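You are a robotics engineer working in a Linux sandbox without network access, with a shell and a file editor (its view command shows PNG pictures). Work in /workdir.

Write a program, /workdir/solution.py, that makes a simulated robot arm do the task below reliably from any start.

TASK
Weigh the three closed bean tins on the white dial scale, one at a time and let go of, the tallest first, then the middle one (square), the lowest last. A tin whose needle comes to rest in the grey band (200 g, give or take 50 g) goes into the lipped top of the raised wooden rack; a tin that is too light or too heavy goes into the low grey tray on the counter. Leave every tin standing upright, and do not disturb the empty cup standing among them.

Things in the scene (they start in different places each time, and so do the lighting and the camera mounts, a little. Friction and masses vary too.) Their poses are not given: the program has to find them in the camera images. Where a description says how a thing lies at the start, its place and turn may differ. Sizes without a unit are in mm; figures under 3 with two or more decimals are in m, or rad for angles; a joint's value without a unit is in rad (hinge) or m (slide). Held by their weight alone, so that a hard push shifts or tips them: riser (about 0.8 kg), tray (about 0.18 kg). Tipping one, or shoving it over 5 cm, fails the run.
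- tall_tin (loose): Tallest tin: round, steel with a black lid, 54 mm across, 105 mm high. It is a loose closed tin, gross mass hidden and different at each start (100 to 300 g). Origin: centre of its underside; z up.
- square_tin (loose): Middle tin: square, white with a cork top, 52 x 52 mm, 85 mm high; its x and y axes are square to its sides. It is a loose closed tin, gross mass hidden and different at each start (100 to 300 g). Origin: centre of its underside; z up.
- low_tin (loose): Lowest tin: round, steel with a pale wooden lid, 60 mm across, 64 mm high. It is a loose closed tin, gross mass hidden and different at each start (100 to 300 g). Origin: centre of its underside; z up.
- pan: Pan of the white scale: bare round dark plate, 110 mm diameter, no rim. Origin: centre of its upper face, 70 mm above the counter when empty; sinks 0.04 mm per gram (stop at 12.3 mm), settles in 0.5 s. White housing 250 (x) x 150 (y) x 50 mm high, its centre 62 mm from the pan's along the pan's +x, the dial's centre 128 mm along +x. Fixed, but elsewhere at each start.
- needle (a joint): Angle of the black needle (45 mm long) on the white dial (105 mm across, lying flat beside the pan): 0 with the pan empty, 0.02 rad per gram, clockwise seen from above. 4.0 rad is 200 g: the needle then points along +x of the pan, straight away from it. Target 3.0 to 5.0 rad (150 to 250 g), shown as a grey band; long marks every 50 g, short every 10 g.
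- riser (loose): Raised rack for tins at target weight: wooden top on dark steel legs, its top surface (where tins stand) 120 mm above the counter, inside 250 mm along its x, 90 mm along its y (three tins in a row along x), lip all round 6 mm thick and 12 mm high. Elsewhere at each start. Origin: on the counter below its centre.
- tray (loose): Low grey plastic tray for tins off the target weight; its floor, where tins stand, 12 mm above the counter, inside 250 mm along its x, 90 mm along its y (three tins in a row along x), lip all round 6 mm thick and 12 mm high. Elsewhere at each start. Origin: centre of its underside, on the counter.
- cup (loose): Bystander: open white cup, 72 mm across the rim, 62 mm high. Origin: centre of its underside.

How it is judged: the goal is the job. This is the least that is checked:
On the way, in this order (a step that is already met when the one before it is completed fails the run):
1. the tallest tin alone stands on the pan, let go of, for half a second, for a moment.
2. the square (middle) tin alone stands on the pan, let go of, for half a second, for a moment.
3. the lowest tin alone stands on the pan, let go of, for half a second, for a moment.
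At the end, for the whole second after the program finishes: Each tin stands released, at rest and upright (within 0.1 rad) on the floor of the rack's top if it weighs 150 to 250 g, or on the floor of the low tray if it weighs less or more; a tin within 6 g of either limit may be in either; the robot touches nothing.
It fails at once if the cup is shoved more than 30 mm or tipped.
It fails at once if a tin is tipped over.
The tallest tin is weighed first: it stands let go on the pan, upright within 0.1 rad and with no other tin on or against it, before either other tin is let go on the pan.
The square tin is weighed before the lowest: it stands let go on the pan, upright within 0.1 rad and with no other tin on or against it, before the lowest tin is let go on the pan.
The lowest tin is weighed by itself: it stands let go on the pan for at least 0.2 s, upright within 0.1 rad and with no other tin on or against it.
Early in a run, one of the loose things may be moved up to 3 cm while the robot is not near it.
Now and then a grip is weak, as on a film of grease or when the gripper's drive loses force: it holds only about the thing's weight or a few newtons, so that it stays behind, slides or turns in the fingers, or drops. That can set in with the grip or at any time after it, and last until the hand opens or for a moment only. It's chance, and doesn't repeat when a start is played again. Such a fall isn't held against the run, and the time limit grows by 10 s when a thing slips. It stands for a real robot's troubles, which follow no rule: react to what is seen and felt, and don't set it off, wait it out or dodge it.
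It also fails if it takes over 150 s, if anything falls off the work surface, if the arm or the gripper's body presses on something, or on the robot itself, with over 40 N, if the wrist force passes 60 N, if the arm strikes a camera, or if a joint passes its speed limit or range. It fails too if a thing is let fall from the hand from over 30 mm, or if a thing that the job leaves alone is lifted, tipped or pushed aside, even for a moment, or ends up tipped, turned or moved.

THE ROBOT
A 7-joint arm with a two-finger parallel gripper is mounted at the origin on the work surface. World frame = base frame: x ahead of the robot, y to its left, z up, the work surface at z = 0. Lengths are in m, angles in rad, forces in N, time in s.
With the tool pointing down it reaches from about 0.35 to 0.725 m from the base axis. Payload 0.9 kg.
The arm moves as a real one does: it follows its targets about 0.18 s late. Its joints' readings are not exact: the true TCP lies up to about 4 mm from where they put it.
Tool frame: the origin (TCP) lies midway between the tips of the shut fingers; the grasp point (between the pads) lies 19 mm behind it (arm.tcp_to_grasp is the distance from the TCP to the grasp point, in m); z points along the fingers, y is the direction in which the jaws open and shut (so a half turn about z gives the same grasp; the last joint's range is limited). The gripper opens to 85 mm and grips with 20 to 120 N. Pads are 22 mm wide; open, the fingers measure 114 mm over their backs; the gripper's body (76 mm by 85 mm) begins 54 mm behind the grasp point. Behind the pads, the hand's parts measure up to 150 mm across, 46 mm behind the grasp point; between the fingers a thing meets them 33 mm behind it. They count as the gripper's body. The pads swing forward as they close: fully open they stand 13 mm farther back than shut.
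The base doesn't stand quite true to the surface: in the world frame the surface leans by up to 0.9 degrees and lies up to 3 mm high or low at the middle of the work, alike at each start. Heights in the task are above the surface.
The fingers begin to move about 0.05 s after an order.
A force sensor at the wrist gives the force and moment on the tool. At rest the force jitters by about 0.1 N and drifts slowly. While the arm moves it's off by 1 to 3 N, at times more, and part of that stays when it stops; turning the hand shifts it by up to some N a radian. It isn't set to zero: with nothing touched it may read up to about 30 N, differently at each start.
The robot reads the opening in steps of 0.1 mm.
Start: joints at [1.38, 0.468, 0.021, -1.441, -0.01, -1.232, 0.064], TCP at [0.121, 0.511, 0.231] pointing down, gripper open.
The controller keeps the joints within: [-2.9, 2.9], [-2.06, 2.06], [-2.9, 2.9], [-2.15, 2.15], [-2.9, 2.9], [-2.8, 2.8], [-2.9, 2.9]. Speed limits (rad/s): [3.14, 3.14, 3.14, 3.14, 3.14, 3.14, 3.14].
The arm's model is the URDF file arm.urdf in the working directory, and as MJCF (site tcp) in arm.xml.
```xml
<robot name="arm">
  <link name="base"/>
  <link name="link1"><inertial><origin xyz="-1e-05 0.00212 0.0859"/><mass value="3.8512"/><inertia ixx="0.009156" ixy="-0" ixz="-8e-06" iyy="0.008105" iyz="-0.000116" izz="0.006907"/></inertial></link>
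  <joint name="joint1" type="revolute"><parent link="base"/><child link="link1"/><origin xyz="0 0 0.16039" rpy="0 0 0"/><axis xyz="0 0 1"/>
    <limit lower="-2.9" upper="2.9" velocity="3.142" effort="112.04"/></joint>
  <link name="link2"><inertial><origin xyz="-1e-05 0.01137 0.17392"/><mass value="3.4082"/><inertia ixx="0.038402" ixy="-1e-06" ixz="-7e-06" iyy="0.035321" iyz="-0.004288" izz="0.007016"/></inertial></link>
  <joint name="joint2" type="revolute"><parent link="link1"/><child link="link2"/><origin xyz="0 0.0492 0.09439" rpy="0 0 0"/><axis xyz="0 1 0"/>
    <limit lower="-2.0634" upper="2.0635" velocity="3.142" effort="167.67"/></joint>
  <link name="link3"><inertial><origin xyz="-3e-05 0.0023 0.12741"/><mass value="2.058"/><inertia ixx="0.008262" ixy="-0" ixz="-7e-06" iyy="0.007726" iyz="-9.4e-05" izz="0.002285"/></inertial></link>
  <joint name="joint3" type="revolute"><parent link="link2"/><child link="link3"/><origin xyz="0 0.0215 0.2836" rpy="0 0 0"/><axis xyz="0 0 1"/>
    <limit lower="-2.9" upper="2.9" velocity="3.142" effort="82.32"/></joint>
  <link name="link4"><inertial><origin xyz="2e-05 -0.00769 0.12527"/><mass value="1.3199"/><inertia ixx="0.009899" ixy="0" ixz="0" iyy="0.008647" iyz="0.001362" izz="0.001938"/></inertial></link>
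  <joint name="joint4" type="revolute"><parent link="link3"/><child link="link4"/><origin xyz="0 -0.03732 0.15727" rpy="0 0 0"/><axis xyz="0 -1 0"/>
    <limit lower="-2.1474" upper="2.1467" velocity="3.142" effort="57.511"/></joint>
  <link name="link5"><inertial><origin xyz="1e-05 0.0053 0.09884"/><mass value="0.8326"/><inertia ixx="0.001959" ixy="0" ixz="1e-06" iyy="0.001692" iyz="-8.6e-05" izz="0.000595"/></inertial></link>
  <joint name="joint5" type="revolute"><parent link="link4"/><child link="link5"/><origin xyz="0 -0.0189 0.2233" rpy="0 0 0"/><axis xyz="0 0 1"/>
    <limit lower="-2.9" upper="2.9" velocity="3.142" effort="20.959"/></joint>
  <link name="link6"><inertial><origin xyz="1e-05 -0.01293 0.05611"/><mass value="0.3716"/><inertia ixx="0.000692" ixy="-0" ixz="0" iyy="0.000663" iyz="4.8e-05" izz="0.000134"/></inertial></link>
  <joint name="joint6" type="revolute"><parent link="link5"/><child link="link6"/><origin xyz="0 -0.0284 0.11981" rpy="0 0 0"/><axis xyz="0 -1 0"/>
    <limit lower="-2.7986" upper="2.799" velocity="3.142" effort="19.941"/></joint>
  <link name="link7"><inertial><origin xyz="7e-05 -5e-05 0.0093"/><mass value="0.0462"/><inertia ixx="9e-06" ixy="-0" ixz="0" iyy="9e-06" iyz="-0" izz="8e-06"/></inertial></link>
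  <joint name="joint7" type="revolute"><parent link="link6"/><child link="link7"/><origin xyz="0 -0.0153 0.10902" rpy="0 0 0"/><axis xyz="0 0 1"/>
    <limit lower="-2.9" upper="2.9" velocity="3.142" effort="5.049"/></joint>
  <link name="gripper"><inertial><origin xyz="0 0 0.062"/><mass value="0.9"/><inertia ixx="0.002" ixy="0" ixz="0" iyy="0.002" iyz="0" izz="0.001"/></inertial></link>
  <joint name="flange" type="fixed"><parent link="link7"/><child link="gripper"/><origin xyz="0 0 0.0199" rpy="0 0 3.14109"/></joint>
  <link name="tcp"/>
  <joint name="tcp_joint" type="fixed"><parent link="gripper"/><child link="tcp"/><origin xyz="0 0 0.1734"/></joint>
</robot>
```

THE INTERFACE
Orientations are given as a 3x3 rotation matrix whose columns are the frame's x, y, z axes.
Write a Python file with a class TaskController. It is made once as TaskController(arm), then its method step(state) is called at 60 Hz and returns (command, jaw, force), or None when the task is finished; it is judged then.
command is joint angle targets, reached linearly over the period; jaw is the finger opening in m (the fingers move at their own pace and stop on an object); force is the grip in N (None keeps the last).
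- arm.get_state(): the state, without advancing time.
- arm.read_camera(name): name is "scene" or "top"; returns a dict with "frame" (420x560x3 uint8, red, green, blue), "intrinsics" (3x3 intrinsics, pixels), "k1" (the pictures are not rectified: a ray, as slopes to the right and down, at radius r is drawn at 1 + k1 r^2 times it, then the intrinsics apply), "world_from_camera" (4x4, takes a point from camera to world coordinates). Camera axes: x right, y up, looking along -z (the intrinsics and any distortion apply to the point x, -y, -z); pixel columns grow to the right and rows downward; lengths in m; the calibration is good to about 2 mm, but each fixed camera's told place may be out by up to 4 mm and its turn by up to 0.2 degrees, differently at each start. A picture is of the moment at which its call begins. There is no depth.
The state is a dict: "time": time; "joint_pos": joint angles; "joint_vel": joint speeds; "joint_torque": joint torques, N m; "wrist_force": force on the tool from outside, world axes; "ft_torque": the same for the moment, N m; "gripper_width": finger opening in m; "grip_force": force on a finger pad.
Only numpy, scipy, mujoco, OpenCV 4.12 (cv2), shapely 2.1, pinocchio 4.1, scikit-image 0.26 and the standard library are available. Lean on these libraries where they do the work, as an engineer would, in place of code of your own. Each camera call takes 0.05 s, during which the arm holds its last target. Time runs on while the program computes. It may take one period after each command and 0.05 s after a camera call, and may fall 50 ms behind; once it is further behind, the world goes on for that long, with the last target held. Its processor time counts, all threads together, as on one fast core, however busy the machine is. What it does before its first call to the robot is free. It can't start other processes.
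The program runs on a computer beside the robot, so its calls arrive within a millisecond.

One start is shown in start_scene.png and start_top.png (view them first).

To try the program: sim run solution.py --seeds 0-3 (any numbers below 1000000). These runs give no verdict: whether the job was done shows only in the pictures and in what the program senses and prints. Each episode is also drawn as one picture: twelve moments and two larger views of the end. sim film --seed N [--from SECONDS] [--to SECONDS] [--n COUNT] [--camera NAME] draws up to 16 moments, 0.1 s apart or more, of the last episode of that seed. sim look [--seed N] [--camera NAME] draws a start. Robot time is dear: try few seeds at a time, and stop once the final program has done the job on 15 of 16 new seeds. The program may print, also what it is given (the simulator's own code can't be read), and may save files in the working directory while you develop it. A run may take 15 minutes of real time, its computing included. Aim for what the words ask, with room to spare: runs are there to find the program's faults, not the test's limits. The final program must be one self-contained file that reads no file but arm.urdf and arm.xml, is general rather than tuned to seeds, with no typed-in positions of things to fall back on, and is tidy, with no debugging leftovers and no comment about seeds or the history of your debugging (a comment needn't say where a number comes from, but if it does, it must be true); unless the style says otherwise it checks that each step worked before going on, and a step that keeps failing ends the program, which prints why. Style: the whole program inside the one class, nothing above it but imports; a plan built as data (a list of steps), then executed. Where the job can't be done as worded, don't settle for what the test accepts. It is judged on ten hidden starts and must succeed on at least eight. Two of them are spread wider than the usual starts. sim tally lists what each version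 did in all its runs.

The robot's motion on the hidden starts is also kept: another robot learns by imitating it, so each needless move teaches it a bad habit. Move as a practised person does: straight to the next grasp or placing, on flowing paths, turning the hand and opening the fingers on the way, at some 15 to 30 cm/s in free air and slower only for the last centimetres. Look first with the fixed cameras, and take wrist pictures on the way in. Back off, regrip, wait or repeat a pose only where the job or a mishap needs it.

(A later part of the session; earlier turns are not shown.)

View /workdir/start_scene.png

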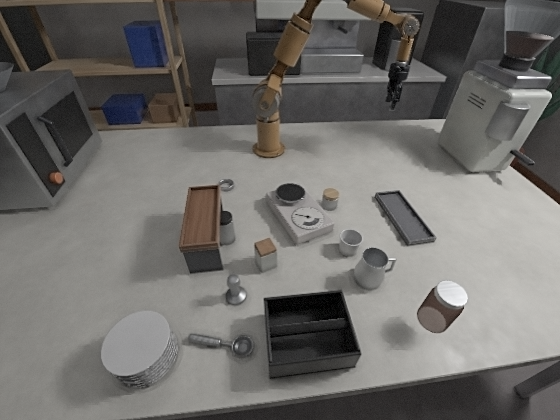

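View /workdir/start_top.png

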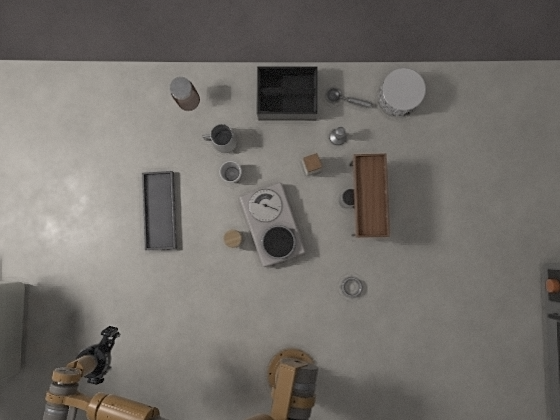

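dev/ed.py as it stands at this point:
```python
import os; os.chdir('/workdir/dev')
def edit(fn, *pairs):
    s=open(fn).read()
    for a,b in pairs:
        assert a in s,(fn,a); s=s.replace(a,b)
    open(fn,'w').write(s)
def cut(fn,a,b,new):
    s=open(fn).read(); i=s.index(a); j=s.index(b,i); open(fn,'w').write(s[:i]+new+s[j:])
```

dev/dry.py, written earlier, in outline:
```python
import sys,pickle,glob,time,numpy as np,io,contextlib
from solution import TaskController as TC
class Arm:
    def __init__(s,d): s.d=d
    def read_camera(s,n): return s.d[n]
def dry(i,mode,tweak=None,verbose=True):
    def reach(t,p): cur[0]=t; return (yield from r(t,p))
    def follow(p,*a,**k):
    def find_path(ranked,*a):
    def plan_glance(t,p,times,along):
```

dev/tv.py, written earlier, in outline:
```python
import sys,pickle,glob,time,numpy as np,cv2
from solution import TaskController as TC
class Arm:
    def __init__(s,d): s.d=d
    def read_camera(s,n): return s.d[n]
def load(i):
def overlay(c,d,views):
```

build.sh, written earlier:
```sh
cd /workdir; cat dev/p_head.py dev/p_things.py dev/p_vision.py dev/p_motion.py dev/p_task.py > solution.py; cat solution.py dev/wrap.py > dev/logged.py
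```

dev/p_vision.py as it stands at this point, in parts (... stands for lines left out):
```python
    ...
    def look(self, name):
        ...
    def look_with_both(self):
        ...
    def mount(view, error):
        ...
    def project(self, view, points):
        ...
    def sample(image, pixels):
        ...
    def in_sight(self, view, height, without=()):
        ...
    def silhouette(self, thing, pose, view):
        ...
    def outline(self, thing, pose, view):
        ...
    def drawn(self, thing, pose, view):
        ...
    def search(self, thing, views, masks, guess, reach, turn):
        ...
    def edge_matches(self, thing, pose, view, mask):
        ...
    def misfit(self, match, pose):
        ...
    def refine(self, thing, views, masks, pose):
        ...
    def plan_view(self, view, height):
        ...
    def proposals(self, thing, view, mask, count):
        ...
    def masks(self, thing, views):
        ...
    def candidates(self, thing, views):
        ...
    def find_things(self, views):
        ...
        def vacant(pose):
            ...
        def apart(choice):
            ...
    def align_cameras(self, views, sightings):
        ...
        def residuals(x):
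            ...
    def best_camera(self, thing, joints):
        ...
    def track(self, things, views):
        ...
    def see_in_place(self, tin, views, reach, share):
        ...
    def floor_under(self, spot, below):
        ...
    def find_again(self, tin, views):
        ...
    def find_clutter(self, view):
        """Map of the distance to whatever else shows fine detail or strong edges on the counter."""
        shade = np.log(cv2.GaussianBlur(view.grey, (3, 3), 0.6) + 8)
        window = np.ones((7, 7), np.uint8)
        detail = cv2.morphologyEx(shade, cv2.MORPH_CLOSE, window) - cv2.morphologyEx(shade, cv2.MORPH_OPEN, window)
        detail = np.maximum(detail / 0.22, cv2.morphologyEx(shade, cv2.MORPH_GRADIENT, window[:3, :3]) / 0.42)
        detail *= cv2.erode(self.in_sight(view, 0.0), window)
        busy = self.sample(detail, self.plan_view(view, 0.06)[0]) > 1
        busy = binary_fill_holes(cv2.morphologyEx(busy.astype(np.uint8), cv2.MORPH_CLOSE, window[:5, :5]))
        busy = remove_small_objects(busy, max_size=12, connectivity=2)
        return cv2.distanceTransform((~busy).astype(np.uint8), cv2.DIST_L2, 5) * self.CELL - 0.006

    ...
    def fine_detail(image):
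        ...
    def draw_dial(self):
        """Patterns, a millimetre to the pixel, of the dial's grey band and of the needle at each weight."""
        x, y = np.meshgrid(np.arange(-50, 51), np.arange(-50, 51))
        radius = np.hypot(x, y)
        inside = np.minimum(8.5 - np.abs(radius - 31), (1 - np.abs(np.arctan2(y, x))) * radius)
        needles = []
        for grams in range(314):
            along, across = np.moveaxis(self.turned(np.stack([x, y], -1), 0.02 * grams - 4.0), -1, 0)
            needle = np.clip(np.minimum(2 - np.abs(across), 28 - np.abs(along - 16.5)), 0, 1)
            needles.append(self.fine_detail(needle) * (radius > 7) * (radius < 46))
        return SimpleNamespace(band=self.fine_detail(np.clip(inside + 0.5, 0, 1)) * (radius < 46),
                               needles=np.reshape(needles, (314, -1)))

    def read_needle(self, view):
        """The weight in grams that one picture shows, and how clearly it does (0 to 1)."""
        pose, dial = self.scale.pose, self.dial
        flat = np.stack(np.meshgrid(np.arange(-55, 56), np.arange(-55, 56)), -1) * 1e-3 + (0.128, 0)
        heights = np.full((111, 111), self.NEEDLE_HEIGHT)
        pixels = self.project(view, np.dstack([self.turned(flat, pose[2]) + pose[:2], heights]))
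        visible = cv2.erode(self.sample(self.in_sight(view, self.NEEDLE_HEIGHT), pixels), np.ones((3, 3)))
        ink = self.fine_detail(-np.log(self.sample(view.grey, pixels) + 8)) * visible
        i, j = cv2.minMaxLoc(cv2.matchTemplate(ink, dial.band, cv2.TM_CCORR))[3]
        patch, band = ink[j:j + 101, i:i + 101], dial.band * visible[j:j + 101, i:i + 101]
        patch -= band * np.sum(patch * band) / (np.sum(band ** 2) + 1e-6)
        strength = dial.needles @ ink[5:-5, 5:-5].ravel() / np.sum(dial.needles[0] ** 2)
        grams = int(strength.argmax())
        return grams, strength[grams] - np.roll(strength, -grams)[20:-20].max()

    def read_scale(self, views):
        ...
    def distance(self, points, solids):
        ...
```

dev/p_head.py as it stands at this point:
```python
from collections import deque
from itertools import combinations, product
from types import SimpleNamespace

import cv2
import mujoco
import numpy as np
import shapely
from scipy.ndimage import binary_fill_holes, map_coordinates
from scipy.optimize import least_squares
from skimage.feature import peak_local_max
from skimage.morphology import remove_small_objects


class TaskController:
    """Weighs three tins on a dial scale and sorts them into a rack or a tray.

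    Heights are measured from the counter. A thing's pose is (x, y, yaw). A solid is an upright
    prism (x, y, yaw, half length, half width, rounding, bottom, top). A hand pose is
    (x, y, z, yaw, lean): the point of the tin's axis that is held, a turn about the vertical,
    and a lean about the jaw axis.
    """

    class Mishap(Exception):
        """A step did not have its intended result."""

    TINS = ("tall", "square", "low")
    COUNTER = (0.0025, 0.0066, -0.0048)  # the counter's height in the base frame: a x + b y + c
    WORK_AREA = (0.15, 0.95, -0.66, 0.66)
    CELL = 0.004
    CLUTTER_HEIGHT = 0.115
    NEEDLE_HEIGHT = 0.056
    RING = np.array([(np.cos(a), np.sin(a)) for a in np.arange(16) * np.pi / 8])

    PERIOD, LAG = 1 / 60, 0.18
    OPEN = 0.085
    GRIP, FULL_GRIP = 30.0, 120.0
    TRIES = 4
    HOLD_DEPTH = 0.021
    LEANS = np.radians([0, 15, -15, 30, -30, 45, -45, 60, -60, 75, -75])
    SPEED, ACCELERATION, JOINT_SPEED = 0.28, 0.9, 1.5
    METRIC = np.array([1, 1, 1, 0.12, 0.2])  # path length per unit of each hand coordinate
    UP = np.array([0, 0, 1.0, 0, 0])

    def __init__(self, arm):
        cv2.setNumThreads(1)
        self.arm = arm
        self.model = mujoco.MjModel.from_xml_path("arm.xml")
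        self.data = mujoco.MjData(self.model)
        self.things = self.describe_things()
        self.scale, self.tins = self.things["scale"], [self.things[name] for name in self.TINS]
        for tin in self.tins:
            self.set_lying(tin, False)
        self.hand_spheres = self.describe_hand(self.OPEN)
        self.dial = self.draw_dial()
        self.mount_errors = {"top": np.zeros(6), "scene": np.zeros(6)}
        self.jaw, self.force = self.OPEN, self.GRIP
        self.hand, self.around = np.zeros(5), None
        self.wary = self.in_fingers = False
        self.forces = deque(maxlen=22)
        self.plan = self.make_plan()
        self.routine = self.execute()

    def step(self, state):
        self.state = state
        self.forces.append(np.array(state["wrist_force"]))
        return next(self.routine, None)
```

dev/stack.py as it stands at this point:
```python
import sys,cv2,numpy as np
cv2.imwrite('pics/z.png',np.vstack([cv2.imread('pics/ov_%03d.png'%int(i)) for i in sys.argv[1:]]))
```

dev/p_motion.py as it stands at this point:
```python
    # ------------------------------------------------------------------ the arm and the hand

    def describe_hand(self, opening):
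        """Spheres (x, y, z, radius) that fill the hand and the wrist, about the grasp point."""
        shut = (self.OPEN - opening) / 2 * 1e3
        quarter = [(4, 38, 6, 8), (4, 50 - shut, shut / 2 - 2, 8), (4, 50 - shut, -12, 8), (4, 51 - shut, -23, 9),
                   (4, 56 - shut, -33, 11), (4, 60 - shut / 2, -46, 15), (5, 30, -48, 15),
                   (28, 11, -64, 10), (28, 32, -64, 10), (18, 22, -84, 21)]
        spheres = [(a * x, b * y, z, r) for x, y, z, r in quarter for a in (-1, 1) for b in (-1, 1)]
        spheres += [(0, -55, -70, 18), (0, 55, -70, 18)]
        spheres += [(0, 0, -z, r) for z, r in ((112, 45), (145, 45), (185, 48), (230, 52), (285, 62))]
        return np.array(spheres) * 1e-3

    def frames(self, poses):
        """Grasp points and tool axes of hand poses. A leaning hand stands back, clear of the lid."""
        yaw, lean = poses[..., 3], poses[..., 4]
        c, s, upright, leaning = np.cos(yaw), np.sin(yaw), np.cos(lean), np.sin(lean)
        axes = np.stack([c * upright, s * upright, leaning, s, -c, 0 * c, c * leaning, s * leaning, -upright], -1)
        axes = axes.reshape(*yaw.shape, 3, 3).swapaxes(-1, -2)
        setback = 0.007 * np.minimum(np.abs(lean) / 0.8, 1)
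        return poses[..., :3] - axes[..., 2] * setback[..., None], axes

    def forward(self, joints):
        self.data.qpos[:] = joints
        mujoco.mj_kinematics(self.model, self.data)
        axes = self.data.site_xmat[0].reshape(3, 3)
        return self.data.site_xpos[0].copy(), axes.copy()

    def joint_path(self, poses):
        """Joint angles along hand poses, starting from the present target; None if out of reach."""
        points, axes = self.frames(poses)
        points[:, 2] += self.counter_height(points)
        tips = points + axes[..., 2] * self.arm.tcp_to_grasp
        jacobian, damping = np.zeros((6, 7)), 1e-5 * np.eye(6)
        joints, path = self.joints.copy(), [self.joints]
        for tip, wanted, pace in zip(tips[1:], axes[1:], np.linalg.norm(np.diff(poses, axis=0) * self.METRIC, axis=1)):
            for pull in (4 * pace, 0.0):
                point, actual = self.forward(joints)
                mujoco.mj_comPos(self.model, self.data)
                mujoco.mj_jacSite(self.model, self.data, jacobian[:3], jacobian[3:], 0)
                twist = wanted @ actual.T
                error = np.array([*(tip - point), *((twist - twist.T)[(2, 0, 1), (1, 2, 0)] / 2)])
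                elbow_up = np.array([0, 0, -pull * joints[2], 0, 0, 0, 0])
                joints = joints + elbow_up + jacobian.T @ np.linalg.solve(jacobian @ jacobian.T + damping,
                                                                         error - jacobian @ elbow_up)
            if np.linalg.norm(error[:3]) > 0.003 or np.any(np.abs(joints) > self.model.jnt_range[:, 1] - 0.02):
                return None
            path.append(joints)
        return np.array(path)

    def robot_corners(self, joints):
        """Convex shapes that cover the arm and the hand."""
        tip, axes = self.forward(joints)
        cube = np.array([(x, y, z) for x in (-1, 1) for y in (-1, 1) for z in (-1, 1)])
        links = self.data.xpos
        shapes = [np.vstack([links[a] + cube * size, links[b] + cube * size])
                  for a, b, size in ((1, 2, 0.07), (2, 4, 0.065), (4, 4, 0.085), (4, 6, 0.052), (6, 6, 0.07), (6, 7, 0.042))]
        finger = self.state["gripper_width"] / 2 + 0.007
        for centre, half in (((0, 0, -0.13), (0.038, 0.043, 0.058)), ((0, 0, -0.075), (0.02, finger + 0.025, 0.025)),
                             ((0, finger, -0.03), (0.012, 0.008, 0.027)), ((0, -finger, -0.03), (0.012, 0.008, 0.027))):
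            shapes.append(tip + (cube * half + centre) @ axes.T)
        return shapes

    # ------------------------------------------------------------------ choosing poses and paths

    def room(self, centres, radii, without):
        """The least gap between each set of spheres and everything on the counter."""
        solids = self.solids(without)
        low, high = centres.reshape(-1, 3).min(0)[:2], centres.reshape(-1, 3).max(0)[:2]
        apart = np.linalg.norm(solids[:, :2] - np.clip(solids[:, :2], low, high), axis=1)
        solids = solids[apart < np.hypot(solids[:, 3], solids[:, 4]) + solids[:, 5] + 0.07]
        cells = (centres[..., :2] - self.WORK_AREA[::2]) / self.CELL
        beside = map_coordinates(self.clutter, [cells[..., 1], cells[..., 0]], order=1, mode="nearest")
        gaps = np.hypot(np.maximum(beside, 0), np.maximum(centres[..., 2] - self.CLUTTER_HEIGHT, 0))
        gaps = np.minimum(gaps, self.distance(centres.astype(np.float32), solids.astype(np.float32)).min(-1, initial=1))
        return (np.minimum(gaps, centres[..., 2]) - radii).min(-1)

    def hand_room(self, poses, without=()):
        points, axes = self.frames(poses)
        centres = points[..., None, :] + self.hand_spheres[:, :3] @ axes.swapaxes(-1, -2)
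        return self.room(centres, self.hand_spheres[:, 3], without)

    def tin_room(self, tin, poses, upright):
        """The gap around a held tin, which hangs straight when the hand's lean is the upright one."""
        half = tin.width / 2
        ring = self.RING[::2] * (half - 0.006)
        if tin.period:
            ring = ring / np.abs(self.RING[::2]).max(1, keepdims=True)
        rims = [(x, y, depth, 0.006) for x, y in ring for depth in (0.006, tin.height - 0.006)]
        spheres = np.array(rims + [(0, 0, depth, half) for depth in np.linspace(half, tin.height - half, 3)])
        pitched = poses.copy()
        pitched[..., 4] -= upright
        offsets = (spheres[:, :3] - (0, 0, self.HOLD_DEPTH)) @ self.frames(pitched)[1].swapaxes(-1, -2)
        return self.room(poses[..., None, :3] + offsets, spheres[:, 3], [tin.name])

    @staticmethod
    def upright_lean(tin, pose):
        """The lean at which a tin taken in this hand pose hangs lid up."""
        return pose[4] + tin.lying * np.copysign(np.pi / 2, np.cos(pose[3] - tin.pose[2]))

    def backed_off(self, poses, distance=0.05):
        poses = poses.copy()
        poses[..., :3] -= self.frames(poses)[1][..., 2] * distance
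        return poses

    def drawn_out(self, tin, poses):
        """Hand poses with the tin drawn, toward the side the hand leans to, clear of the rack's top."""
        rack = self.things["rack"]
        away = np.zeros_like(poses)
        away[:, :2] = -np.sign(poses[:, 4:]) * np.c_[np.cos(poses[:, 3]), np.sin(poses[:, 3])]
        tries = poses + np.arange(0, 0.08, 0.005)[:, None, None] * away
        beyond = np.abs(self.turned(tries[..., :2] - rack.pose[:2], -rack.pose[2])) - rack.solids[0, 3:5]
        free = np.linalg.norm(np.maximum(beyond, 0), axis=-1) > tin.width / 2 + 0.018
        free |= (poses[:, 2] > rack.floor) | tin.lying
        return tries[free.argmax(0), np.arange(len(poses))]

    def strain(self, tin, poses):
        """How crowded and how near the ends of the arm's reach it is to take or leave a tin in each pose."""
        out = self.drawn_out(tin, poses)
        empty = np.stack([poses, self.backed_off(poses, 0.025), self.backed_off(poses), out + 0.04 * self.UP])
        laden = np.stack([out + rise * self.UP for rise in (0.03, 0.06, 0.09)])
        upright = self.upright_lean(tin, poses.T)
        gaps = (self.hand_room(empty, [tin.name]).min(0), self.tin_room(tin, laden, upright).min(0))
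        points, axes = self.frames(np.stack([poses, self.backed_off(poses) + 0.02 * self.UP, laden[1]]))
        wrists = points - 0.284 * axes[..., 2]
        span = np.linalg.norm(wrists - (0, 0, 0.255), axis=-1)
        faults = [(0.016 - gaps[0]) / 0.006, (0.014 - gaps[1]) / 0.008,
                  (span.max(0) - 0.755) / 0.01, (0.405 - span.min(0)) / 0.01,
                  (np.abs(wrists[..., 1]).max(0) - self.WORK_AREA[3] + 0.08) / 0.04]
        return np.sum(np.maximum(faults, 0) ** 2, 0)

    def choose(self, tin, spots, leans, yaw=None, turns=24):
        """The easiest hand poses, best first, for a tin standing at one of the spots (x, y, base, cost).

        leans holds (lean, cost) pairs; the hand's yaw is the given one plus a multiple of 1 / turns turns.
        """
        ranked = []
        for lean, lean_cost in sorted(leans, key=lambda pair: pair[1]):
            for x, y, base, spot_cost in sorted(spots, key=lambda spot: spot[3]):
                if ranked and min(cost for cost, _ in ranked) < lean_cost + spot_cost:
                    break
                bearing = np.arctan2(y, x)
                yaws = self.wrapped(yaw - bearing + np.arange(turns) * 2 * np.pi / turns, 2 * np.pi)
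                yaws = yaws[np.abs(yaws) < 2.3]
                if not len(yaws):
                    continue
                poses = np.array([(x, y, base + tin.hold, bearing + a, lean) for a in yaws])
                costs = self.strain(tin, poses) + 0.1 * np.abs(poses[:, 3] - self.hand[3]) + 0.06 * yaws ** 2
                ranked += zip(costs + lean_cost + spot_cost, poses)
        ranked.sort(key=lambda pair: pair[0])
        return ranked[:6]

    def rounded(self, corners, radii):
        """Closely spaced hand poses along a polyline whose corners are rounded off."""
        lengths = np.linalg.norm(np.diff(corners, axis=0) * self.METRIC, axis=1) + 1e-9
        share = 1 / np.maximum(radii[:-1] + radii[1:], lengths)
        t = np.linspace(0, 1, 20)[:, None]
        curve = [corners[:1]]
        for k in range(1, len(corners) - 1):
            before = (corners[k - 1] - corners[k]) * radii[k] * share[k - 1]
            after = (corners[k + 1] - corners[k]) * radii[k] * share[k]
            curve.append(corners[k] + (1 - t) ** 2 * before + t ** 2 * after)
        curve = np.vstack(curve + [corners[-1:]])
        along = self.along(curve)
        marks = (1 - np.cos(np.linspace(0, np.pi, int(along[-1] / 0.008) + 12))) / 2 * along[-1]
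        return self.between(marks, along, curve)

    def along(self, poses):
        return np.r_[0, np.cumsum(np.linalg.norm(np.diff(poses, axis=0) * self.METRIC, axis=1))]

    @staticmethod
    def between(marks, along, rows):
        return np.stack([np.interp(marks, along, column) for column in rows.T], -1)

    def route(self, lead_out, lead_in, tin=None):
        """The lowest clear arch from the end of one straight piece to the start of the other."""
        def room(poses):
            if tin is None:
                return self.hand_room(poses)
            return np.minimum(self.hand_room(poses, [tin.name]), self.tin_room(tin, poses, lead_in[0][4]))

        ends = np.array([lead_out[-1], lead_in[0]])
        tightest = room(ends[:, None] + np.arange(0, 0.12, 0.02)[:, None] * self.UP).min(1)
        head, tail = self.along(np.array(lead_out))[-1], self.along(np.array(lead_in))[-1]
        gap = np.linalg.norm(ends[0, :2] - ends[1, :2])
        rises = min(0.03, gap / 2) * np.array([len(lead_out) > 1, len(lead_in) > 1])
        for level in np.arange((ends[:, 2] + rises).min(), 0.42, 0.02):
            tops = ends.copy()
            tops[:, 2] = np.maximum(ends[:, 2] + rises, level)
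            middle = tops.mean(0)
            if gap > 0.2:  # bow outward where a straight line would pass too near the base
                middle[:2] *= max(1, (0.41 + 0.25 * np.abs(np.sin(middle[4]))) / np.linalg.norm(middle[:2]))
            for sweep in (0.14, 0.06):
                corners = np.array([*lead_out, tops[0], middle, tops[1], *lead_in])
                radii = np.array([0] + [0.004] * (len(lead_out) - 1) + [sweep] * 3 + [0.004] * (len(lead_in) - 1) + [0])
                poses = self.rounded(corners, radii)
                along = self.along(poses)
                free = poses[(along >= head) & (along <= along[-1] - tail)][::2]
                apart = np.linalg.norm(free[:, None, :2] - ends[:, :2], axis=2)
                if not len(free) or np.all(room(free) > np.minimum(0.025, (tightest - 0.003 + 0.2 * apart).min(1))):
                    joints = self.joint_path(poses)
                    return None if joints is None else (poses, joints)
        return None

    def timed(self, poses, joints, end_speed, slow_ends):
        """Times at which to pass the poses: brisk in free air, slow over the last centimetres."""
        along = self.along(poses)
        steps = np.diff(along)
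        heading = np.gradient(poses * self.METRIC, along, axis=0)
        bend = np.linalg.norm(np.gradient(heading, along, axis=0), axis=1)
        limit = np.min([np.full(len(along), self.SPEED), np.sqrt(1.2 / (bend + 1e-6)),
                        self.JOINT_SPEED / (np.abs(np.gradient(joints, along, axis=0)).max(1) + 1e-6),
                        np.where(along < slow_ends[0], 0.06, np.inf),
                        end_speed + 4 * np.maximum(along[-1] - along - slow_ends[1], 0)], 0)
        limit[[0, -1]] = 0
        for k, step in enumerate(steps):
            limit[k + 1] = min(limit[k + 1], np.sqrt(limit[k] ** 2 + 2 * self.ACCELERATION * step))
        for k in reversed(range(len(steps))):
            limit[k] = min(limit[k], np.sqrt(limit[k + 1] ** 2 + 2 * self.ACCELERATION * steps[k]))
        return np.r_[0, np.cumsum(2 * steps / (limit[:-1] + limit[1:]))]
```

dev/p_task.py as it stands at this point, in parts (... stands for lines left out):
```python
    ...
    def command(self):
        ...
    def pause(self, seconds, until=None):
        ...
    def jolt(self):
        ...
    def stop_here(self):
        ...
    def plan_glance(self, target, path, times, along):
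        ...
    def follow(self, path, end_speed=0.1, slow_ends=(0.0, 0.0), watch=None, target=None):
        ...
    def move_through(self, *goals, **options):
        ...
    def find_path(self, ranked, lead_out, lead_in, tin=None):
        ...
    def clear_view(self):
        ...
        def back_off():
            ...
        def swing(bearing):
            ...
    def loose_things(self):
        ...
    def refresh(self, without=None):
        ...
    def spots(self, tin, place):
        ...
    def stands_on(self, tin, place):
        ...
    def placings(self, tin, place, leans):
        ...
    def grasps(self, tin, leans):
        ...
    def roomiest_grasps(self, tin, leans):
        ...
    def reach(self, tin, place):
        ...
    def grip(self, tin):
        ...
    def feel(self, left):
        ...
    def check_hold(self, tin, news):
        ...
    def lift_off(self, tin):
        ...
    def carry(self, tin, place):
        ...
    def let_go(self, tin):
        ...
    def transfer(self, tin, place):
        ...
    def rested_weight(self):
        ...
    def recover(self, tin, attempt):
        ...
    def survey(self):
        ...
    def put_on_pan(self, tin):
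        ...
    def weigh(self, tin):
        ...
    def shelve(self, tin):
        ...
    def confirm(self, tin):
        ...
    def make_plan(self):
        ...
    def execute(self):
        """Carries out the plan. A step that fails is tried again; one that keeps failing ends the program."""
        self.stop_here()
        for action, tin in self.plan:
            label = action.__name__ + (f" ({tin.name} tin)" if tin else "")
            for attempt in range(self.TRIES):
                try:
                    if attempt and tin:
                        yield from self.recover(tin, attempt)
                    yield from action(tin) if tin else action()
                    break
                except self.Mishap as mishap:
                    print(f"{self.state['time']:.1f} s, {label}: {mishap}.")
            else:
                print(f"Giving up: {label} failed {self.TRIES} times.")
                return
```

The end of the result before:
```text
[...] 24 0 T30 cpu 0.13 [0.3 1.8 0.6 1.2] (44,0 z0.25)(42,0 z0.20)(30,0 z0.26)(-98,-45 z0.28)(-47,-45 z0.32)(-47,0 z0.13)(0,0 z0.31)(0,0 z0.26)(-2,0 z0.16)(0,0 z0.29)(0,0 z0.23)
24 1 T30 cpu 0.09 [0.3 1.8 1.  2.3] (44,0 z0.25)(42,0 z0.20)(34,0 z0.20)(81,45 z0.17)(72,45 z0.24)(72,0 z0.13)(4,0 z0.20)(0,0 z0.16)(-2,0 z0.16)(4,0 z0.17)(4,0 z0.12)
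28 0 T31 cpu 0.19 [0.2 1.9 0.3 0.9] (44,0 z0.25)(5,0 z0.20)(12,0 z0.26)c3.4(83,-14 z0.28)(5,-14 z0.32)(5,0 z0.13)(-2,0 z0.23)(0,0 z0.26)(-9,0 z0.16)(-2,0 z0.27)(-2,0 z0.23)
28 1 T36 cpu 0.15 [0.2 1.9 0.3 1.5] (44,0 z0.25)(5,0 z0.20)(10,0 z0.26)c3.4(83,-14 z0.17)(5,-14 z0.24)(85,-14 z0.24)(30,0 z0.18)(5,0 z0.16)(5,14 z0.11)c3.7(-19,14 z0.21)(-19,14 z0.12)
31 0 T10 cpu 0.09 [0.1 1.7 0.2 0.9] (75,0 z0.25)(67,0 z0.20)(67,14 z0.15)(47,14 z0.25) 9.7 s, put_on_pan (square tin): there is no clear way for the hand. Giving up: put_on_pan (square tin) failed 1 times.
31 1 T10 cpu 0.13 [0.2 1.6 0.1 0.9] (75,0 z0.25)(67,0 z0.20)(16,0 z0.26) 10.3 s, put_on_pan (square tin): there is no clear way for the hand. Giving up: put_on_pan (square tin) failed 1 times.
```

```bash
cd /workdir/dev; python - <<'E'
from ed import *
edit('p_vision.py',("for grams in range(314):","for grams in self.DIAL_RANGE:"),("np.reshape(needles, (314, -1))","np.reshape(needles, (len(needles), -1))"),
 ("""        grams = int(strength.argmax())
        return grams, strength[grams] - np.roll(strength, -grams)[20:-20].max()""","""        best = strength.argmax()
        return self.DIAL_RANGE[best], strength[best] - np.roll(strength, -best)[20:-20].max()"""))
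edit('p_head.py',("    NEEDLE_HEIGHT = 0.056\n","    NEEDLE_HEIGHT = 0.056\n    DIAL_RANGE = range(-5, 309)  # grams in one turn of the needle\n"))
E
cd ..; sh dev/build.sh; cat > dev/t7.py <<'E'
from dry import *
def tw(c):
    fp=c.find_path; rt=c.route; jp=c.joint_path
    def f(r,*a): print('ranked',[(round(float(k),1),p.round(2).tolist()) for k,p in r[:3]],file=sys.stderr); return fp(r,*a)
    def j(p):
        r=jp(p)
        if r is None: print('IK fail',p[-1],file=sys.stderr)
        return r
    c.find_path=f; c.joint_path=j
dry(28,1,tw); dry(31,1,tw)
E
OMP_NUM_THREADS=1 python dev/t7.py 2>&1 | cut -c1-250
```

```text
ranked [(0.1, [0.63, -0.08, 0.08, 0.79, 0.0]), (0.1, [0.63, -0.08, 0.08, 0.52, 0.0]), (0.1, [0.63, -0.08, 0.08, 1.05, 0.0])]
ranked [(0.1, [0.43, -0.36, 0.15, 0.1, 0.0]), (0.1, [0.43, -0.36, 0.15, 0.36, 0.0]), (0.1, [0.43, -0.36, 0.15, -0.16, 0.0])]
ranked [(0.0, [0.55, 0.45, 0.1, 0.18, 0.0]), (0.0, [0.55, 0.45, 0.1, 0.45, 0.0]), (0.1, [0.55, 0.45, 0.1, 0.71, 0.0])]
ranked [(3.4, [0.56, 0.18, 0.06, 1.46, -0.26]), (3.6, [0.56, 0.18, 0.06, -1.69, 0.26]), (3.7, [0.56, 0.18, 0.06, 1.46, -0.52])]
ranked [(0.2, [0.43, -0.36, 0.13, 0.1, -0.26]), (0.2, [0.43, -0.36, 0.13, 0.36, -0.26]), (0.2, [0.43, -0.36, 0.13, -0.16, -0.26])]
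ranked [(1.4, [0.4, 0.47, 0.08, 1.49, -0.26]), (1.8, [0.4, 0.47, 0.08, 3.06, -0.26]), (4.8, [0.4, 0.47, 0.08, -0.08, -0.26])]
ranked [(0.1, [0.51, -0.1, 0.04, 0.52, 0.0]), (0.1, [0.51, -0.1, 0.04, 0.79, 0.0]), (0.1, [0.51, -0.1, 0.04, 0.26, 0.0])]
ranked [(0.1, [0.43, -0.36, 0.11, 0.1, 0.0]), (0.1, [0.43, -0.36, 0.11, 0.36, 0.0]), (0.1, [0.43, -0.36, 0.11, -0.16, 0.0])]
ranked [(3.7, [0.47, 0.46, 0.05, -0.34, 0.26]), (4.1, [0.47, 0.46, 0.05, -0.6, 0.26]), (6.2, [0.47, 0.46, 0.05, 0.45, 0.26])]
ranked [(0.1, [0.53, 0.2, 0.08, 1.31, 0.0]), (0.1, [0.53, 0.2, 0.08, 1.05, 0.0]), (0.1, [0.53, 0.2, 0.08, 0.79, 0.0])]
ranked [(0.0, [0.38, 0.42, 0.15, 1.17, 0.0]), (0.0, [0.38, 0.42, 0.15, 1.43, 0.0]), (0.0, [0.38, 0.42, 0.15, 0.91, 0.0])]
ranked [(0.1, [0.6, -0.33, 0.1, 0.29, 0.0]), (0.1, [0.6, -0.33, 0.1, 0.55, 0.0]), (0.1, [0.6, -0.33, 0.1, 0.03, 0.0])]
ranked [(8.1, [0.71, -0.07, 0.06, 0.5, 1.31]), (25.4, [0.71, -0.07, 0.06, 0.5, 1.05]), (30.6, [0.71, -0.07, 0.06, 0.5, 0.52])]
IK fail [ 0.708 -0.067  0.064  0.496  1.309]
28 1 T36 cpu 0.09 [0.2 1.9 0.3 1.5] (44,0 z0.25)(5,0 z0.20)(10,0 z0.26)c3.4(83,-14 z0.17)(5,-14 z0.24)(85,-14 z0.24)(30,0 z0.18)(5,0 z0.16)(5,14 z0.11)c3.7(-19,14 z0.21)(-19,14 z0.12)
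31 1 T10 cpu 0.11 [0.2 1.6 0.1 0.9] (75,0 z0.25)(67,0 z0.20)(16,0 z0.26) 10.3 s, put_on_pan (square tin): there is no clear way for the hand. Giving up: put_on_pan (square tin) failed 1 times.
```

```bash
cd /workdir; sed -i 's/np.abs(yaws) < 2.3\]/np.abs(yaws) < 2.7]/' dev/p_motion.py; sh dev/build.sh; OMP_NUM_THREADS=1 python dev/dry.py 31 | cut -c1-300; cat > dev/t8.py <<'E'
from tv import *
ims=[]
for i in range(36):
    d,c=load(i); c.forces.append(0); c.stop_here(); list(c.survey()); v=c.first_views[0]
    im=cv2.remap(d['top']['frame'],c.plan_view(v,.06)[0].astype('f'),None,1); im[c.clutter<0,0]=255
    ims.append(np.ascontiguousarray(im.transpose(1,0,2)[::-1,::-1])); cv2.putText(ims[-1],str(i),(2,195),0,.5,(255,255,0))
ims+=[0*ims[0]]*4
cv2.imwrite('pics/z.png',np.vstack([np.hstack(ims[k:k+5]) for k in range(0,40,5)])[...,::-1])
E
OMP_NUM_THREADS=1 python dev/t8.py
```

View /workdir/pics/z.png

```text
31 0 T10 cpu 0.12 [0.1 1.7 0.2 0.9] (75,0 z0.25)(67,0 z0.20)(67,14 z0.15)(47,14 z0.25) 9.7 s, put_on_pan (square tin): there is no clear way for the hand. Giving up: put_on_pan (square tin) failed 1 times.
31 1 T10 cpu 0.12 [0.2 1.6 0.1 0.9] (75,0 z0.25)(67,0 z0.20)(16,0 z0.26) 10.3 s, put_on_pan (square tin): there is no clear way for the hand. Giving up: put_on_pan (square tin) failed 1 times.
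```

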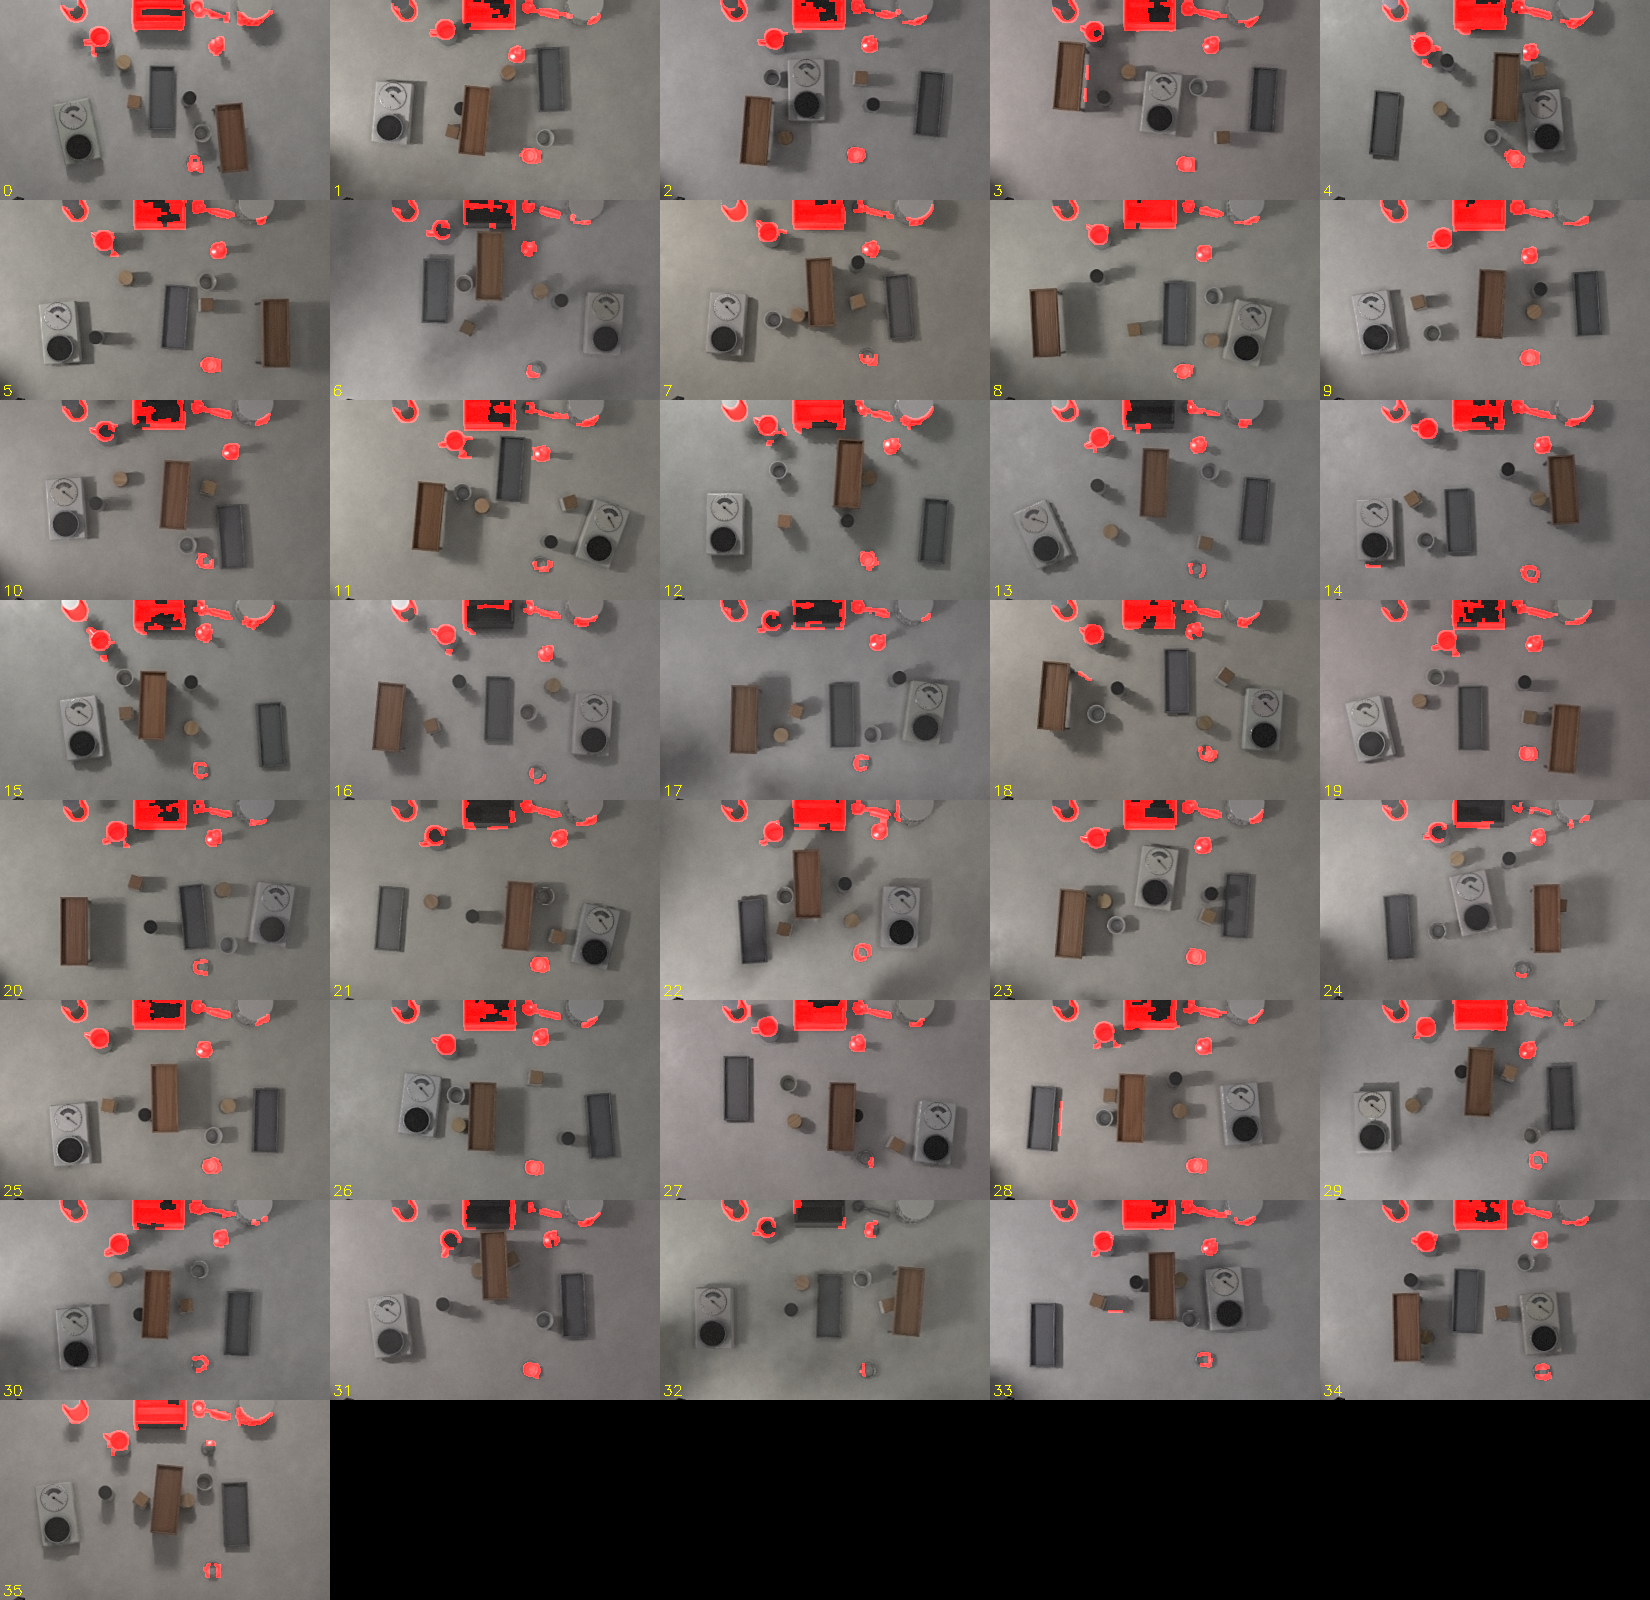

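```bash
cd /workdir/dev; python - <<'E'
from ed import *
edit('p_vision.py',("        busy = remove_small_objects(busy, max_size=12, connectivity=2)\n","""        for blob in regionprops(label(busy)):
            if blob.area < 12 or blob.axis_minor_length < 4.5:  # a speck, or the edge of a shadow
                busy[tuple(blob.coords.T)] = False
"""))
edit('p_head.py',("from skimage.morphology import remove_small_objects","from skimage.measure import label, regionprops"))
edit('p_task.py',("label = action","title = action"),("{label}","{title}"))
E
cd ..; sh dev/build.sh; cat > dev/wide.py <<'E'
from dry import *
import collections, shapely
res=collections.Counter(); costs=[]
for k in range(int(sys.argv[1]),int(sys.argv[2])):
    rng=np.random.default_rng(k); info=[]
    def tweak(c):
        old={n:t.pose.copy() for n,t in c.things.items()}
        def foot(t,low): return shapely.union_all([shapely.MultiPoint(c.corners(s)[:,:2]).convex_hull for s in c.placed(t) if s[6]<low])
        done=[]
        for n in ('rack','scale','tray','tall','square','low','cup'):
            t=c.things[n]
            for _ in range(3000):
                if n in('rack','scale','tray'):
                    p=old[n]+np.r_[rng.uniform(-.05,.05,2),rng.uniform(-.25,.25)]; p[1]*=1.1; ok=.37<np.hypot(*p[:2])<.73
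                else: p=np.r_[rng.uniform(.33,.74),rng.uniform(-.36,.36),rng.uniform(-3,3)]; ok=.36<np.hypot(*p[:2])<.74
                t.pose=p; f=foot(t,1)
                if not ok: continue
                pts=np.array(f.exterior.segmentize(.01).coords); cells=((pts-c.WORK_AREA[::2])/c.CELL).astype(int)
                if c.clutter[np.clip(cells[:,1],0,329),np.clip(cells[:,0],0,199)].min()<.01: continue
                if all(f.distance(foot(o,.1 if n in c.TINS else 1))>.03 for o in done) and (n not in c.TINS or not foot(c.things['rack'],1).contains(shapely.Point(p[:2]))): break
            done.append(t)
        info.append({n:t.pose.round(2).tolist() for n,t in c.things.items()})
    ok,cost=dry(k%36,k%3,tweak,False); res[ok]+=1; costs.append(cost)
    if not ok: print('   ',k,info)
print(res,np.sort(costs)[::-1][:8])
E
for a in 0 36 72 108; do OMP_NUM_THREADS=1 python dev/wide.py $a $((a+36)) > /tmp/w$a.txt 2>&1 & done; wait; cat /tmp/w*.txt | cut -c1-400
```

```text
Counter({True: 36}) [2.379 2.193 2.117 1.586 0.936 0.916 0.574 0.528]
Counter({True: 36}) [4.    2.493 2.221 2.055 1.651 1.134 0.764 0.65 ]
3 0 T8 cpu 0.05 [0.2 1.9 0.1 0.9] (21,0 z0.25)(21,0 z0.20) 7.5 s, shelve (tall tin): the hand cannot get there. Giving up: shelve (tall tin) failed 1 times.
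    39 [{'rack': [0.61, 0.37, 3.2], 'scale': [0.44, -0.05, 6.4], 'tray': [0.53, -0.45, 3.15], 'low': [0.54, 0.24, -0.16], 'square': [0.62, -0.19, 1.4], 'tall': [0.56, -0.3, 1.42], 'cup': [0.46, -0.21, -2.96]}]
Counter({True: 35, False: 1}) [3.021 0.962 0.906 0.884 0.881 0.862 0.847 0.689]
Counter({True: 36}) [4.578 3.862 1.234 1.226 1.165 1.071 1.062 0.846]
```

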